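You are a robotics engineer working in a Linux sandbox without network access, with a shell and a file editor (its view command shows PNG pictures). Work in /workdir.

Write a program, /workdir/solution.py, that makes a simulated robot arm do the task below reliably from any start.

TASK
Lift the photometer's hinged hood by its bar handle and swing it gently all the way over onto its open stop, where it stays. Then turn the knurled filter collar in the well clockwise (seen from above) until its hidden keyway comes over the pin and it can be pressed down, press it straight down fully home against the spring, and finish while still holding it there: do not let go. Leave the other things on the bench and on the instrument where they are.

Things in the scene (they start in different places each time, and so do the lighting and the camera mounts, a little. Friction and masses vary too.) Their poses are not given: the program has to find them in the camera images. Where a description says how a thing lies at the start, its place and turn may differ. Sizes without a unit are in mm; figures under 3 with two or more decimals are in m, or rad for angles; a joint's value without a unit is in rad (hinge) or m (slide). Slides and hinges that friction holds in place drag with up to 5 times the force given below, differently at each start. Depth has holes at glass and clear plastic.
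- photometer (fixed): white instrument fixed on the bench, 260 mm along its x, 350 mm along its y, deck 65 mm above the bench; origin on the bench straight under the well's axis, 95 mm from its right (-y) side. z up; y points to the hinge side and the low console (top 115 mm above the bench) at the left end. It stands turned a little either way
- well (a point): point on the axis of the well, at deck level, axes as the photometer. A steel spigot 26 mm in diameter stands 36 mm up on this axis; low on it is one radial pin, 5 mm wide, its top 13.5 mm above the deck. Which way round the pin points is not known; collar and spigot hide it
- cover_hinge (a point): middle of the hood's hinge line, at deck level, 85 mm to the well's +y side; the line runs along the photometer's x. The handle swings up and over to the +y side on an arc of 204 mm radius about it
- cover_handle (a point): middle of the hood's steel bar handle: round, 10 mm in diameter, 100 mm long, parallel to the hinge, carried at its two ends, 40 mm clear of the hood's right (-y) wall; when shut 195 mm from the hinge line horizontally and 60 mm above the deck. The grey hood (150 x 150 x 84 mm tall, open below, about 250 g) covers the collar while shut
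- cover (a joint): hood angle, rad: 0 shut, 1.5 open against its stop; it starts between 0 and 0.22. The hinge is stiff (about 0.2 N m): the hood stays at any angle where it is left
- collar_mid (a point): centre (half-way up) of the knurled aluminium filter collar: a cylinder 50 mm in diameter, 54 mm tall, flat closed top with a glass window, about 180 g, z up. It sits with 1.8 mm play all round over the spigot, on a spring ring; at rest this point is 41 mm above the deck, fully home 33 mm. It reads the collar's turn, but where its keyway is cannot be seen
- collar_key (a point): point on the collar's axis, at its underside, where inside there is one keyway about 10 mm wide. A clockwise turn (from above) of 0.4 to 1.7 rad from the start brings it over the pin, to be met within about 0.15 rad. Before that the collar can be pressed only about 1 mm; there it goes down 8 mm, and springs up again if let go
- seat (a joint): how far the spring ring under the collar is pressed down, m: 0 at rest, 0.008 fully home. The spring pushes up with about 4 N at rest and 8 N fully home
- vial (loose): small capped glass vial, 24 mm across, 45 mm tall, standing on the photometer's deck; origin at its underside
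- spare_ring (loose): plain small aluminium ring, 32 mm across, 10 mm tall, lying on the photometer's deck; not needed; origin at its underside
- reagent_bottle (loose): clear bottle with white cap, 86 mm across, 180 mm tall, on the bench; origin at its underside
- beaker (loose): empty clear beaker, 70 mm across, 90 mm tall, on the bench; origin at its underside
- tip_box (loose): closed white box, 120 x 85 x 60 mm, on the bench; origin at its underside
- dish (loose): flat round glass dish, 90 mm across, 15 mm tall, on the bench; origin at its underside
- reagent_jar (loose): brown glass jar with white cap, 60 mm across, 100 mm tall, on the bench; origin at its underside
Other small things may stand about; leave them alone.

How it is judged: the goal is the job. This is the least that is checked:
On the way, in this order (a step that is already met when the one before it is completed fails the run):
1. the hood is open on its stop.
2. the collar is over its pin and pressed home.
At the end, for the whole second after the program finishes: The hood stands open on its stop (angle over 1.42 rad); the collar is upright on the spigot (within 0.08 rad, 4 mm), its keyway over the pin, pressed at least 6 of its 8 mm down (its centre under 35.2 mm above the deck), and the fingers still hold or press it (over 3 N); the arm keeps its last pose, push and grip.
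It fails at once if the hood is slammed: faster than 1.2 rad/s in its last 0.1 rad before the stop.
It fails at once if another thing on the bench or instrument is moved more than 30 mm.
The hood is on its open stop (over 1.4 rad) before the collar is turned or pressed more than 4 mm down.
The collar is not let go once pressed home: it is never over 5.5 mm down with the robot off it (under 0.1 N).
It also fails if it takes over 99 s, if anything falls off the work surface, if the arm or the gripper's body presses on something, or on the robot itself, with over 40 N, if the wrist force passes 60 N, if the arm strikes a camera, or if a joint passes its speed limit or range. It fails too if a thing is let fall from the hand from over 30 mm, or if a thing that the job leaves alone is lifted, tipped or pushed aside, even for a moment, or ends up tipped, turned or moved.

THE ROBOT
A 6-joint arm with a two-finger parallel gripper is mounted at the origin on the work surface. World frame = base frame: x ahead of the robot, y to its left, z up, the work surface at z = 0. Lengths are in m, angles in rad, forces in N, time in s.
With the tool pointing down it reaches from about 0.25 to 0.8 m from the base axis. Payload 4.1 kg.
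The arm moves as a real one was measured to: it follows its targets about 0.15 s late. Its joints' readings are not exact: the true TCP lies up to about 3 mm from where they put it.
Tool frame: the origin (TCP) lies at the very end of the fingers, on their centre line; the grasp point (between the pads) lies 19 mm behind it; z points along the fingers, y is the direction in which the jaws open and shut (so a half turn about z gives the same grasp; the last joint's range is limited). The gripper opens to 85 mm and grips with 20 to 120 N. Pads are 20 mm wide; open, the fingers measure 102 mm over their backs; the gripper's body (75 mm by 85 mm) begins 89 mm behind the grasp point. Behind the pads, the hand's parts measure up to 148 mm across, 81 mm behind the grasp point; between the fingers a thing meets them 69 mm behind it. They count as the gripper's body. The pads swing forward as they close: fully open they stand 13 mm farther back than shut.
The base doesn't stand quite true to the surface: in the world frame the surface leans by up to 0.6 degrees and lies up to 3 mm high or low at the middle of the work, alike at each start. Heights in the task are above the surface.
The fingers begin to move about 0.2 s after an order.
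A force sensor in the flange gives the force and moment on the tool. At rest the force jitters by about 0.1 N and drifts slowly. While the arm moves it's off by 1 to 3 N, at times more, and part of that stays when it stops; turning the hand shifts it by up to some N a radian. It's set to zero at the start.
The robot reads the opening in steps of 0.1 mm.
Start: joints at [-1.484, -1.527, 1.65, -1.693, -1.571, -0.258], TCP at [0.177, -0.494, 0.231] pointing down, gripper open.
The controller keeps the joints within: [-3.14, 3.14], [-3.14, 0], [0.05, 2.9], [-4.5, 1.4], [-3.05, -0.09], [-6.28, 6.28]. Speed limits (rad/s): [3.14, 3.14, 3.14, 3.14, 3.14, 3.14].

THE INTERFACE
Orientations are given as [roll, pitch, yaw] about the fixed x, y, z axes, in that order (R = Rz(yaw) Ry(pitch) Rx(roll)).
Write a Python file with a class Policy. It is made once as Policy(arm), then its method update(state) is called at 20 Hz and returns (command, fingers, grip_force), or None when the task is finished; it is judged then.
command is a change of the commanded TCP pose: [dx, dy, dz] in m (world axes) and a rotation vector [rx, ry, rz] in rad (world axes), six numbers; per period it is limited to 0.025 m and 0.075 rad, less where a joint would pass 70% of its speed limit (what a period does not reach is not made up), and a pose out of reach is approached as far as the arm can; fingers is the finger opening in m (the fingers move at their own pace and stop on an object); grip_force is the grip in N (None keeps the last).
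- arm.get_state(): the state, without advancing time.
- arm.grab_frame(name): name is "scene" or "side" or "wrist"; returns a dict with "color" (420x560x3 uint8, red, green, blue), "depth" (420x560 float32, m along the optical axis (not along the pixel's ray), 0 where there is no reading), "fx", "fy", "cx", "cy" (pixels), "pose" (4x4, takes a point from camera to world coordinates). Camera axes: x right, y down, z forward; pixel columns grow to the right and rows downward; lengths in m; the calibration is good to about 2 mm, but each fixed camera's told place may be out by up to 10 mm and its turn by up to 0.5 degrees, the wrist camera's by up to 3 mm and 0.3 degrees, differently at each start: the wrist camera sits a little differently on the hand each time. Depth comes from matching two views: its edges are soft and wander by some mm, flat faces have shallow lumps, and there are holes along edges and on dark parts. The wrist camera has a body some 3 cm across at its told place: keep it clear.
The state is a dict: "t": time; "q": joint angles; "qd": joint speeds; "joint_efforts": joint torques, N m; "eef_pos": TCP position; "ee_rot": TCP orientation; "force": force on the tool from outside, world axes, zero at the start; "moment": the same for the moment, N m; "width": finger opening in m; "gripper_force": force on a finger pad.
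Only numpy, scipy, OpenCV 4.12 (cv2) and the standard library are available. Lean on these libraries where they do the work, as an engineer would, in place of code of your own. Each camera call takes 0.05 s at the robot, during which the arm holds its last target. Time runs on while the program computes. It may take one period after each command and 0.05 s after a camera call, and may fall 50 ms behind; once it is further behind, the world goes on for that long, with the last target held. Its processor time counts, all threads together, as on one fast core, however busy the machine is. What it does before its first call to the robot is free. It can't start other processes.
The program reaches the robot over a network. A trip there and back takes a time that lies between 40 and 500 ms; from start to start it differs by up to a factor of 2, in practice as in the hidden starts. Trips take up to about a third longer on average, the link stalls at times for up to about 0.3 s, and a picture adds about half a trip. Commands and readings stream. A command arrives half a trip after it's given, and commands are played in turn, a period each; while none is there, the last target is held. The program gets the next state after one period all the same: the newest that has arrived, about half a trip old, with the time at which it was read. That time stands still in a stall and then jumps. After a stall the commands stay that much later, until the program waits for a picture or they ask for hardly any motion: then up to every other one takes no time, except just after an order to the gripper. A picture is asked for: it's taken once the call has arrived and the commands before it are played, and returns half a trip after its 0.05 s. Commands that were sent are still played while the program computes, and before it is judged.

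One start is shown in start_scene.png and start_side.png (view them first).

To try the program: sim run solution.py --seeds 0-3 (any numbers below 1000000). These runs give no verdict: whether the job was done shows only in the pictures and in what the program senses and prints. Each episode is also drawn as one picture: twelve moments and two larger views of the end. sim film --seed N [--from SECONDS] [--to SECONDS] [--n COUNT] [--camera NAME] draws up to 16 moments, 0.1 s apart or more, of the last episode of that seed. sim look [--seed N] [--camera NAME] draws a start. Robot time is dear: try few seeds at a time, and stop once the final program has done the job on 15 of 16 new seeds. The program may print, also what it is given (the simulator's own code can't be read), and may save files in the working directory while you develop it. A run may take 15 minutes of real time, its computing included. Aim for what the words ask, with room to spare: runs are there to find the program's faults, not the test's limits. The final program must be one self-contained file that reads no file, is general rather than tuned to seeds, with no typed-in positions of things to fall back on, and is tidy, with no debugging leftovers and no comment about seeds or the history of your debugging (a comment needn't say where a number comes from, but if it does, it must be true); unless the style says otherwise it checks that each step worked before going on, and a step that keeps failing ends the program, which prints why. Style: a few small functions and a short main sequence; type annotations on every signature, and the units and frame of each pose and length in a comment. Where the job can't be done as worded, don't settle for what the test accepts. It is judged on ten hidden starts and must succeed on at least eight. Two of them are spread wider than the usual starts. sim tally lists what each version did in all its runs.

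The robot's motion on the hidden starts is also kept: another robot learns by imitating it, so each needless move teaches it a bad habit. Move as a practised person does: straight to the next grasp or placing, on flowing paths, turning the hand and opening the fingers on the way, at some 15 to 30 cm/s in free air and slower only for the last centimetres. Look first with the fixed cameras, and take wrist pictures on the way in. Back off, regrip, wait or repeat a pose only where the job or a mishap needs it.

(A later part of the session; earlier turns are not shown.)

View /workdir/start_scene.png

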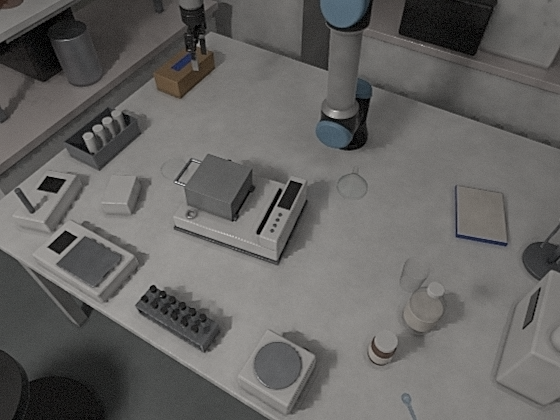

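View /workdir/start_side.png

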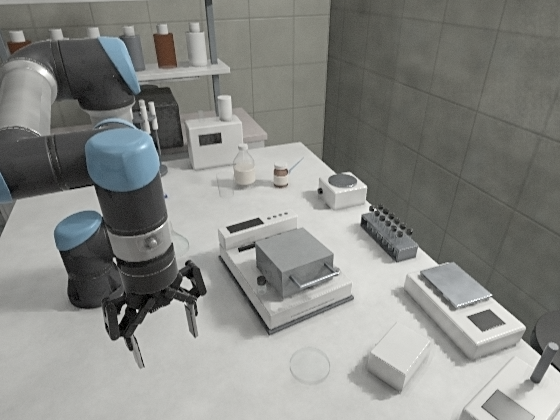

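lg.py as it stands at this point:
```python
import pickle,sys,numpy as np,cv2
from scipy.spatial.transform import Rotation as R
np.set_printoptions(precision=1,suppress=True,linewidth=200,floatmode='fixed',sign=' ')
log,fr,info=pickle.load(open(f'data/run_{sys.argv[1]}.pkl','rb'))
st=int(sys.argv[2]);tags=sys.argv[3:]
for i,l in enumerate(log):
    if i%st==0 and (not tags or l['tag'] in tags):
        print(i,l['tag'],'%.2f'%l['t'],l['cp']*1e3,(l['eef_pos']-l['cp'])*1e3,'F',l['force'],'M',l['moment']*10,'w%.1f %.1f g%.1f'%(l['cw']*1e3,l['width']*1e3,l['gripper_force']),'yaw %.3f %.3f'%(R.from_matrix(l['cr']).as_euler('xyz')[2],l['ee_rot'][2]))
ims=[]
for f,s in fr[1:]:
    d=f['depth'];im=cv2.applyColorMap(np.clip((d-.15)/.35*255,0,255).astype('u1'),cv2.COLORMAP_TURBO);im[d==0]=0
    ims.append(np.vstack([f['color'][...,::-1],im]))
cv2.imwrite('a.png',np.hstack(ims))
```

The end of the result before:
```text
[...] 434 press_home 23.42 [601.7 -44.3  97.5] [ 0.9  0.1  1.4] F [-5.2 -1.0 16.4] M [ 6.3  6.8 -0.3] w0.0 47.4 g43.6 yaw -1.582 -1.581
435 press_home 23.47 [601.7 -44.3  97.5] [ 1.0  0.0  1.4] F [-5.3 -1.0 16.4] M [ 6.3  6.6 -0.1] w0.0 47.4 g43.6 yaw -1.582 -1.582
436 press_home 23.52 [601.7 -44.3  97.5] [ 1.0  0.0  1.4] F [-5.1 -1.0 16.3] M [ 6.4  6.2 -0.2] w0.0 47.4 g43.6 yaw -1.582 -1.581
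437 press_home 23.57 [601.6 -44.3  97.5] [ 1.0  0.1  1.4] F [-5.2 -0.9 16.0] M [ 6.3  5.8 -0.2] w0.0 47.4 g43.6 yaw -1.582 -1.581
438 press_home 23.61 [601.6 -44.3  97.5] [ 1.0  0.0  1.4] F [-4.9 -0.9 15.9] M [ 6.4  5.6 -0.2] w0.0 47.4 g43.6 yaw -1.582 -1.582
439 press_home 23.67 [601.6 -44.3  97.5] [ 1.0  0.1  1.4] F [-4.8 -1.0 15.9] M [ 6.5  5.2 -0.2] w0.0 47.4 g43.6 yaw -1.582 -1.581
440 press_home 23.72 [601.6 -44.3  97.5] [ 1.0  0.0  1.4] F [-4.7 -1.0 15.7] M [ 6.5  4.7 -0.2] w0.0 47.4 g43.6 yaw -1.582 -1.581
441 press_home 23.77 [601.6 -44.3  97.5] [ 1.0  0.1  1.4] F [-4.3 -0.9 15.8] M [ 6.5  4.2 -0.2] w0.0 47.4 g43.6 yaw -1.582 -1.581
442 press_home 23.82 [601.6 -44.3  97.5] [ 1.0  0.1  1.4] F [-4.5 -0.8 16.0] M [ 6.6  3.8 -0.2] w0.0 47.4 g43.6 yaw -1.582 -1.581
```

```bash
cd /workdir; python3 lg.py 1 2 take_collar find_key | awk '$1>220' | cut -c1-170
```

View /workdir/pics/film_8_1.png

```text
222 take_collar 12.82 [602.6 -43.7 106.4] [-0.2  0.0  2.8] F [ 0.2  0.1 -0.5] M [ 0.1 -0.4  0.6] w0.0 70.0 g0.0 yaw -0.562 -0.562
224 take_collar 12.92 [602.6 -43.7 106.4] [-0.1  0.0  0.7] F [-0.1  0.1  0.0] M [ 0.1 -0.2  0.5] w0.0 70.0 g0.0 yaw -0.562 -0.562
226 take_collar 13.02 [602.6 -43.7 106.4] [-0.0  0.0  0.2] F [-0.0 -0.3 -0.2] M [ 0.1 -0.4  0.6] w0.0 60.4 g0.0 yaw -0.562 -0.562
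228 find_key 13.12 [602.6 -43.7 106.4] [ 0.1 -0.0  0.2] F [-0.4  0.1  4.5] M [ 0.1  0.9  0.5] w0.0 47.4 g42.6 yaw -0.562 -0.562
230 find_key 13.22 [602.6 -43.7 106.3] [ 0.1 -0.0  0.4] F [-0.5 -0.3  3.6] M [ 0.5  1.6  0.5] w0.0 47.4 g42.5 yaw -0.562 -0.562
232 find_key 13.32 [602.6 -43.7 106.2] [ 0.1 -0.0  0.5] F [-0.8  0.1  3.6] M [ 0.6  1.6  0.4] w0.0 47.4 g42.5 yaw -0.562 -0.562
234 find_key 13.42 [602.6 -43.7 106.1] [ 0.1 -0.0  0.6] F [-0.8  0.1  3.4] M [ 0.5  1.7  0.5] w0.0 47.4 g42.5 yaw -0.562 -0.562
236 find_key 13.52 [602.6 -43.7 106.1] [ 0.1 -0.0  0.6] F [-0.8  0.3  3.6] M [ 0.5  1.7  0.5] w0.0 47.4 g42.5 yaw -0.562 -0.562
238 find_key 13.62 [602.6 -43.7 106.0] [ 0.1 -0.0  0.7] F [-0.9  0.0  3.5] M [ 0.6  2.1  0.5] w0.0 47.4 g42.6 yaw -0.562 -0.562
240 find_key 13.72 [602.6 -43.7 105.9] [ 0.2 -0.0  0.8] F [-1.6 -0.1  4.3] M [ 0.7  2.8  0.4] w0.0 47.4 g42.6 yaw -0.562 -0.562
242 find_key 13.82 [602.6 -43.7 105.8] [ 0.2 -0.0  0.8] F [-1.2  0.2  4.8] M [ 1.0  3.2  0.5] w0.0 47.4 g42.6 yaw -0.562 -0.562
244 find_key 13.92 [602.6 -43.7 105.7] [ 0.2 -0.1  0.9] F [-1.4  0.4  5.6] M [ 1.1  3.5  0.6] w0.0 47.4 g42.7 yaw -0.562 -0.562
246 find_key 14.02 [602.6 -43.7 105.7] [ 0.2 -0.1  0.9] F [-1.5  0.2  5.9] M [ 1.1  3.8  0.5] w0.0 47.4 g42.7 yaw -0.562 -0.562
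248 find_key 14.12 [602.6 -43.7 105.6] [ 0.2 -0.1  1.0] F [-1.6  0.2  6.6] M [ 1.3  4.2  0.5] w0.0 47.4 g42.7 yaw -0.562 -0.562
250 find_key 14.22 [602.6 -43.7 105.5] [ 0.3 -0.1  1.1] F [-1.6  0.2  7.1] M [ 1.4  4.5  0.6] w0.0 47.4 g42.8 yaw -0.562 -0.562
252 find_key 14.32 [602.6 -43.7 105.4] [ 0.3 -0.1  1.1] F [-2.2  0.2  7.9] M [ 1.5  5.1  0.6] w0.0 47.4 g42.9 yaw -0.562 -0.562
254 find_key 14.42 [602.6 -43.7 105.3] [ 0.3 -0.1  1.2] F [-2.3  0.4  8.4] M [ 1.6  5.5  0.6] w0.0 47.4 g42.9 yaw -0.562 -0.562
256 find_key 14.52 [602.6 -43.7 105.3] [ 0.4 -0.1  1.2] F [-2.4  0.5  9.3] M [ 1.6  5.8  0.5] w0.0 47.4 g43.0 yaw -0.562 -0.562
258 find_key 14.62 [602.6 -43.7 105.3] [ 0.4 -0.1  1.2] F [-2.4  0.5  9.7] M [ 1.7  5.9  0.6] w0.0 47.4 g43.1 yaw -0.562 -0.562
260 find_key 14.72 [602.6 -43.7 105.3] [ 0.4 -0.1  1.1] F [-2.4  0.3 10.4] M [ 1.8  5.9  0.6] w0.0 47.4 g43.1 yaw -0.562 -0.562
262 find_key 14.82 [602.6 -43.7 105.3] [ 0.5 -0.1  1.1] F [-2.7  0.3 11.0] M [ 1.9  6.8  0.6] w0.0 47.4 g43.2 yaw -0.562 -0.562
264 find_key 14.92 [602.6 -43.7 105.3] [ 0.5 -0.1  1.1] F [-2.6  0.7 11.5] M [ 2.0  6.5  0.6] w0.0 47.4 g43.3 yaw -0.562 -0.562
266 find_key 15.03 [602.6 -43.7 105.3] [ 0.5 -0.1  1.1] F [-2.7  0.4 12.0] M [ 2.1  7.1  0.6] w0.0 47.4 g43.3 yaw -0.562 -0.562
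268 find_key 15.12 [602.6 -43.7 105.3] [ 0.5 -0.1  1.1] F [-3.1  0.7 12.1] M [ 2.1  7.2  0.6] w0.0 47.4 g43.3 yaw -0.562 -0.562
270 find_key 15.22 [602.6 -43.7 105.3] [ 0.5 -0.1  1.1] F [-2.9  0.7 12.1] M [ 2.1  7.2  0.7] w0.0 47.4 g43.3 yaw -0.562 -0.562
272 find_key 15.32 [602.6 -43.7 105.3] [ 0.5 -0.1  1.1] F [-2.6  0.5 12.2] M [ 2.0  7.1  0.6] w0.0 47.4 g43.3 yaw -0.562 -0.562
274 find_key 15.42 [602.6 -43.7 105.3] [ 0.5 -0.1  1.1] F [-2.6  0.4 12.1] M [ 2.0  6.9  0.6] w0.0 47.4 g43.3 yaw -0.562 -0.562
276 find_key 15.52 [602.6 -43.7 105.3] [ 0.6 -0.1  1.1] F [-2.5  0.6 12.0] M [ 2.1  6.8  0.6] w0.0 47.4 g43.3 yaw -0.577 -0.562
278 find_key 15.62 [602.6 -43.7 105.3] [ 0.5 -0.2  1.1] F [-2.5  0.5 12.0] M [ 1.9  6.6  0.6] w0.0 47.4 g43.3 yaw -0.607 -0.562
280 find_key 15.72 [602.6 -43.7 105.3] [ 0.5 -0.2  1.1] F [-2.3  0.5 11.8] M [ 1.9  6.4  0.7] w0.0 47.4 g43.3 yaw -0.637 -0.562
282 find_key 15.82 [602.5 -43.7 105.3] [ 0.6 -0.2  1.1] F [-2.3  0.4 11.8] M [ 1.9  6.1  0.7] w0.0 47.4 g43.3 yaw -0.667 -0.562
284 find_key 15.92 [602.5 -43.7 105.3] [ 0.6 -0.2  1.1] F [-2.3  0.7 12.0] M [ 1.8  5.9  0.5] w0.0 47.4 g43.3 yaw -0.697 -0.562
286 find_key 16.02 [602.5 -43.7 105.3] [ 0.6 -0.1  1.1] F [-1.7  0.5 11.7] M [ 2.7  3.7  0.7] w0.0 47.4 g43.3 yaw -0.727 -0.568
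288 find_key 16.12 [602.5 -43.7 105.3] [ 0.6 -0.1  1.1] F [-1.1  0.6 10.7] M [ 3.8  1.4  0.8] w0.0 47.4 g43.3 yaw -0.757 -0.590
290 find_key 16.22 [602.5 -43.7 105.3] [ 0.7 -0.0  1.1] F [-1.0  0.6 11.0] M [ 4.1  0.5  0.8] w0.0 47.4 g43.3 yaw -0.787 -0.617
292 find_key 16.32 [602.5 -43.7 105.3] [ 0.7 -0.0  1.1] F [-0.4  1.3 11.0] M [ 4.3  0.2  0.9] w0.0 47.4 g43.3 yaw -0.817 -0.646
294 find_key 16.43 [602.5 -43.7 105.3] [ 0.7 -0.0  1.1] F [-0.4  0.3 10.8] M [ 4.4  0.1  0.7] w0.0 47.4 g43.2 yaw -0.847 -0.678
296 find_key 16.52 [602.5 -43.7 105.3] [ 0.7 -0.0  1.1] F [-1.2  0.6 10.7] M [ 4.4  0.1  0.7] w0.0 47.4 g43.2 yaw -0.877 -0.706
298 find_key 16.61 [602.5 -43.7 105.3] [ 0.7 -0.0  1.0] F [-0.8  0.5 10.8] M [ 4.6 -0.0  0.7] w0.0 47.4 g43.2 yaw -0.907 -0.733
300 find_key 16.72 [602.5 -43.7 105.3] [ 0.7 -0.0  1.1] F [-1.1  0.6 11.0] M [ 4.6  0.0  0.7] w0.0 47.4 g43.2 yaw -0.937 -0.766
302 find_key 16.82 [602.5 -43.7 105.3] [ 0.7  0.0  1.1] F [-1.3  0.4 10.8] M [ 4.6 -0.0  0.6] w0.0 47.4 g43.2 yaw -0.967 -0.796
304 find_key 16.92 [602.5 -43.7 105.3] [ 0.7 -0.0  1.1] F [-0.7  0.1 11.0] M [ 4.6 -0.0  0.6] w0.0 47.4 g43.2 yaw -0.997 -0.826
306 find_key 17.02 [602.5 -43.7 105.3] [ 0.7  0.0  1.1] F [-1.0  0.0 10.9] M [ 4.7 -0.1  0.6] w0.0 47.4 g43.2 yaw -1.027 -0.856
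308 find_key 17.12 [602.5 -43.7 105.3] [ 0.7  0.0  1.1] F [-1.0  0.1 10.7] M [ 4.8 -0.1  0.6] w0.0 47.4 g43.2 yaw -1.057 -0.886
310 find_key 17.22 [602.5 -43.7 105.3] [ 0.7  0.0  1.1] F [-1.3  0.1 10.6] M [ 4.8 -0.0  0.6] w0.0 47.4 g43.2 yaw -1.087 -0.916
312 find_key 17.32 [602.5 -43.7 105.3] [ 0.7  0.0  1.1] F [-1.0 -0.3 10.5] M [ 4.9 -0.2  0.5] w0.0 47.4 g43.2 yaw -1.117 -0.946
314 find_key 17.42 [602.5 -43.7 105.3] [ 0.7  0.0  1.1] F [-1.5 -0.2 10.6] M [ 4.9 -0.3  0.5] w0.0 47.4 g43.2 yaw -1.147 -0.976
316 find_key 17.52 [602.5 -43.7 105.3] [ 0.7  0.0  1.1] F [-1.1 -0.4 10.7] M [ 5.0 -0.3  0.6] w0.0 47.4 g43.2 yaw -1.177 -1.006
318 find_key 17.62 [602.5 -43.7 105.3] [ 0.7  0.0  1.1] F [-1.8 -0.1 10.6] M [ 5.0 -0.2  0.5] w0.0 47.4 g43.2 yaw -1.207 -1.036
320 find_key 17.72 [602.5 -43.7 105.3] [ 0.7  0.0  1.1] F [-1.4  0.1 10.6] M [ 5.0 -0.3  0.5] w0.0 47.4 g43.2 yaw -1.237 -1.066
322 find_key 17.82 [602.5 -43.7 105.3] [ 0.7  0.0  1.1] F [-1.8 -0.5 10.5] M [ 5.0 -0.4  0.5] w0.0 47.4 g43.2 yaw -1.267 -1.096
324 find_key 17.92 [602.5 -43.7 105.3] [ 0.7  0.0  1.1] F [-1.4 -0.5 10.8] M [ 4.9 -0.4  0.4] w0.0 47.4 g43.2 yaw -1.297 -1.126
326 find_key 18.02 [602.5 -43.7 105.3] [ 0.7  0.0  1.1] F [-2.1 -0.8 10.6] M [ 4.7 -0.6  0.4] w0.0 47.4 g43.2 yaw -1.327 -1.156
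328 find_key 18.12 [602.5 -43.7 105.3] [ 0.7  0.0  1.0] F [-1.3 -1.3 10.6] M [ 4.6 -0.7  0.4] w0.0 47.4 g43.2 yaw -1.357 -1.186
330 find_key 18.22 [602.5 -43.7 105.3] [ 0.7  0.0  1.0] F [-1.8 -1.3 10.7] M [ 4.4 -0.9  0.3] w0.0 47.4 g43.2 yaw -1.387 -1.216
332 find_key 18.32 [602.5 -43.7 105.3] [ 0.7  0.0  1.0] F [-1.9 -1.2  9.7] M [ 4.3 -1.0  0.4] w0.0 47.4 g43.1 yaw -1.417 -1.246
334 find_key 18.42 [602.5 -43.7 105.3] [ 0.7  0.0  1.0] F [-2.4 -1.5  9.6] M [ 4.1 -1.1  0.4] w0.0 47.4 g43.1 yaw -1.447 -1.276
336 find_key 18.52 [602.5 -43.7 105.3] [ 0.6  0.0  0.9] F [-2.3 -1.3  9.4] M [ 3.9 -1.4  0.3] w0.0 47.4 g43.1 yaw -1.477 -1.306
338 find_key 18.62 [602.5 -43.7 105.3] [ 0.6  0.0  0.9] F [-2.3 -2.0  8.2] M [ 3.4 -1.5  0.3] w0.0 47.4 g43.0 yaw -1.507 -1.338
340 find_key 18.72 [602.5 -43.7 105.3] [ 0.6  0.0  0.8] F [-2.1 -2.3  7.7] M [ 3.0 -1.7  0.2] w0.0 47.4 g42.9 yaw -1.537 -1.366
342 find_key 18.82 [602.5 -43.7 105.3] [ 0.5  0.0  0.7] F [-2.4 -2.3  6.4] M [ 2.4 -2.0  0.3] w0.0 47.4 g42.9 yaw -1.567 -1.396
344 find_key 18.92 [602.5 -43.7 105.3] [ 0.4  0.0  0.5] F [-2.2 -3.7  2.5] M [-1.2 -2.4 -0.1] w0.0 47.4 g42.5 yaw -1.582 -1.426
346 find_key 19.02 [602.5 -43.8 105.3] [ 0.3 -0.0  0.3] F [-2.7 -3.1  2.4] M [ 0.1 -1.1  0.0] w0.0 47.4 g42.5 yaw -1.582 -1.456
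348 find_key 19.12 [602.5 -43.8 105.3] [ 0.2  0.0  0.3] F [-3.1 -3.0  2.2] M [ 0.6 -1.0  0.0] w0.0 47.4 g42.5 yaw -1.582 -1.486
350 find_key 19.22 [602.4 -43.8 105.3] [ 0.3  0.1  0.3] F [-2.7 -3.1  2.7] M [ 0.6 -1.1  0.0] w0.0 47.4 g42.5 yaw -1.582 -1.516
352 find_key 19.32 [602.4 -43.8 105.3] [ 0.3  0.1  0.3] F [-2.5 -3.0  2.5] M [ 0.6 -1.1 -0.1] w0.0 47.4 g42.5 yaw -1.582 -1.546
354 find_key 19.42 [602.4 -43.8 105.3] [ 0.3  0.1  0.3] F [-2.9 -3.0  2.3] M [ 0.6 -1.1 -0.0] w0.0 47.4 g42.5 yaw -1.582 -1.569
356 find_key 19.52 [602.4 -43.8 105.3] [ 0.3  0.1  0.3] F [-3.1 -3.3  2.6] M [ 0.5 -1.1  0.0] w0.0 47.4 g42.5 yaw -1.582 -1.578
358 find_key 19.62 [602.4 -43.9 105.3] [ 0.3  0.1  0.3] F [-3.2 -3.1  2.4] M [ 0.5 -1.4 -0.0] w0.0 47.4 g42.5 yaw -1.582 -1.581
```

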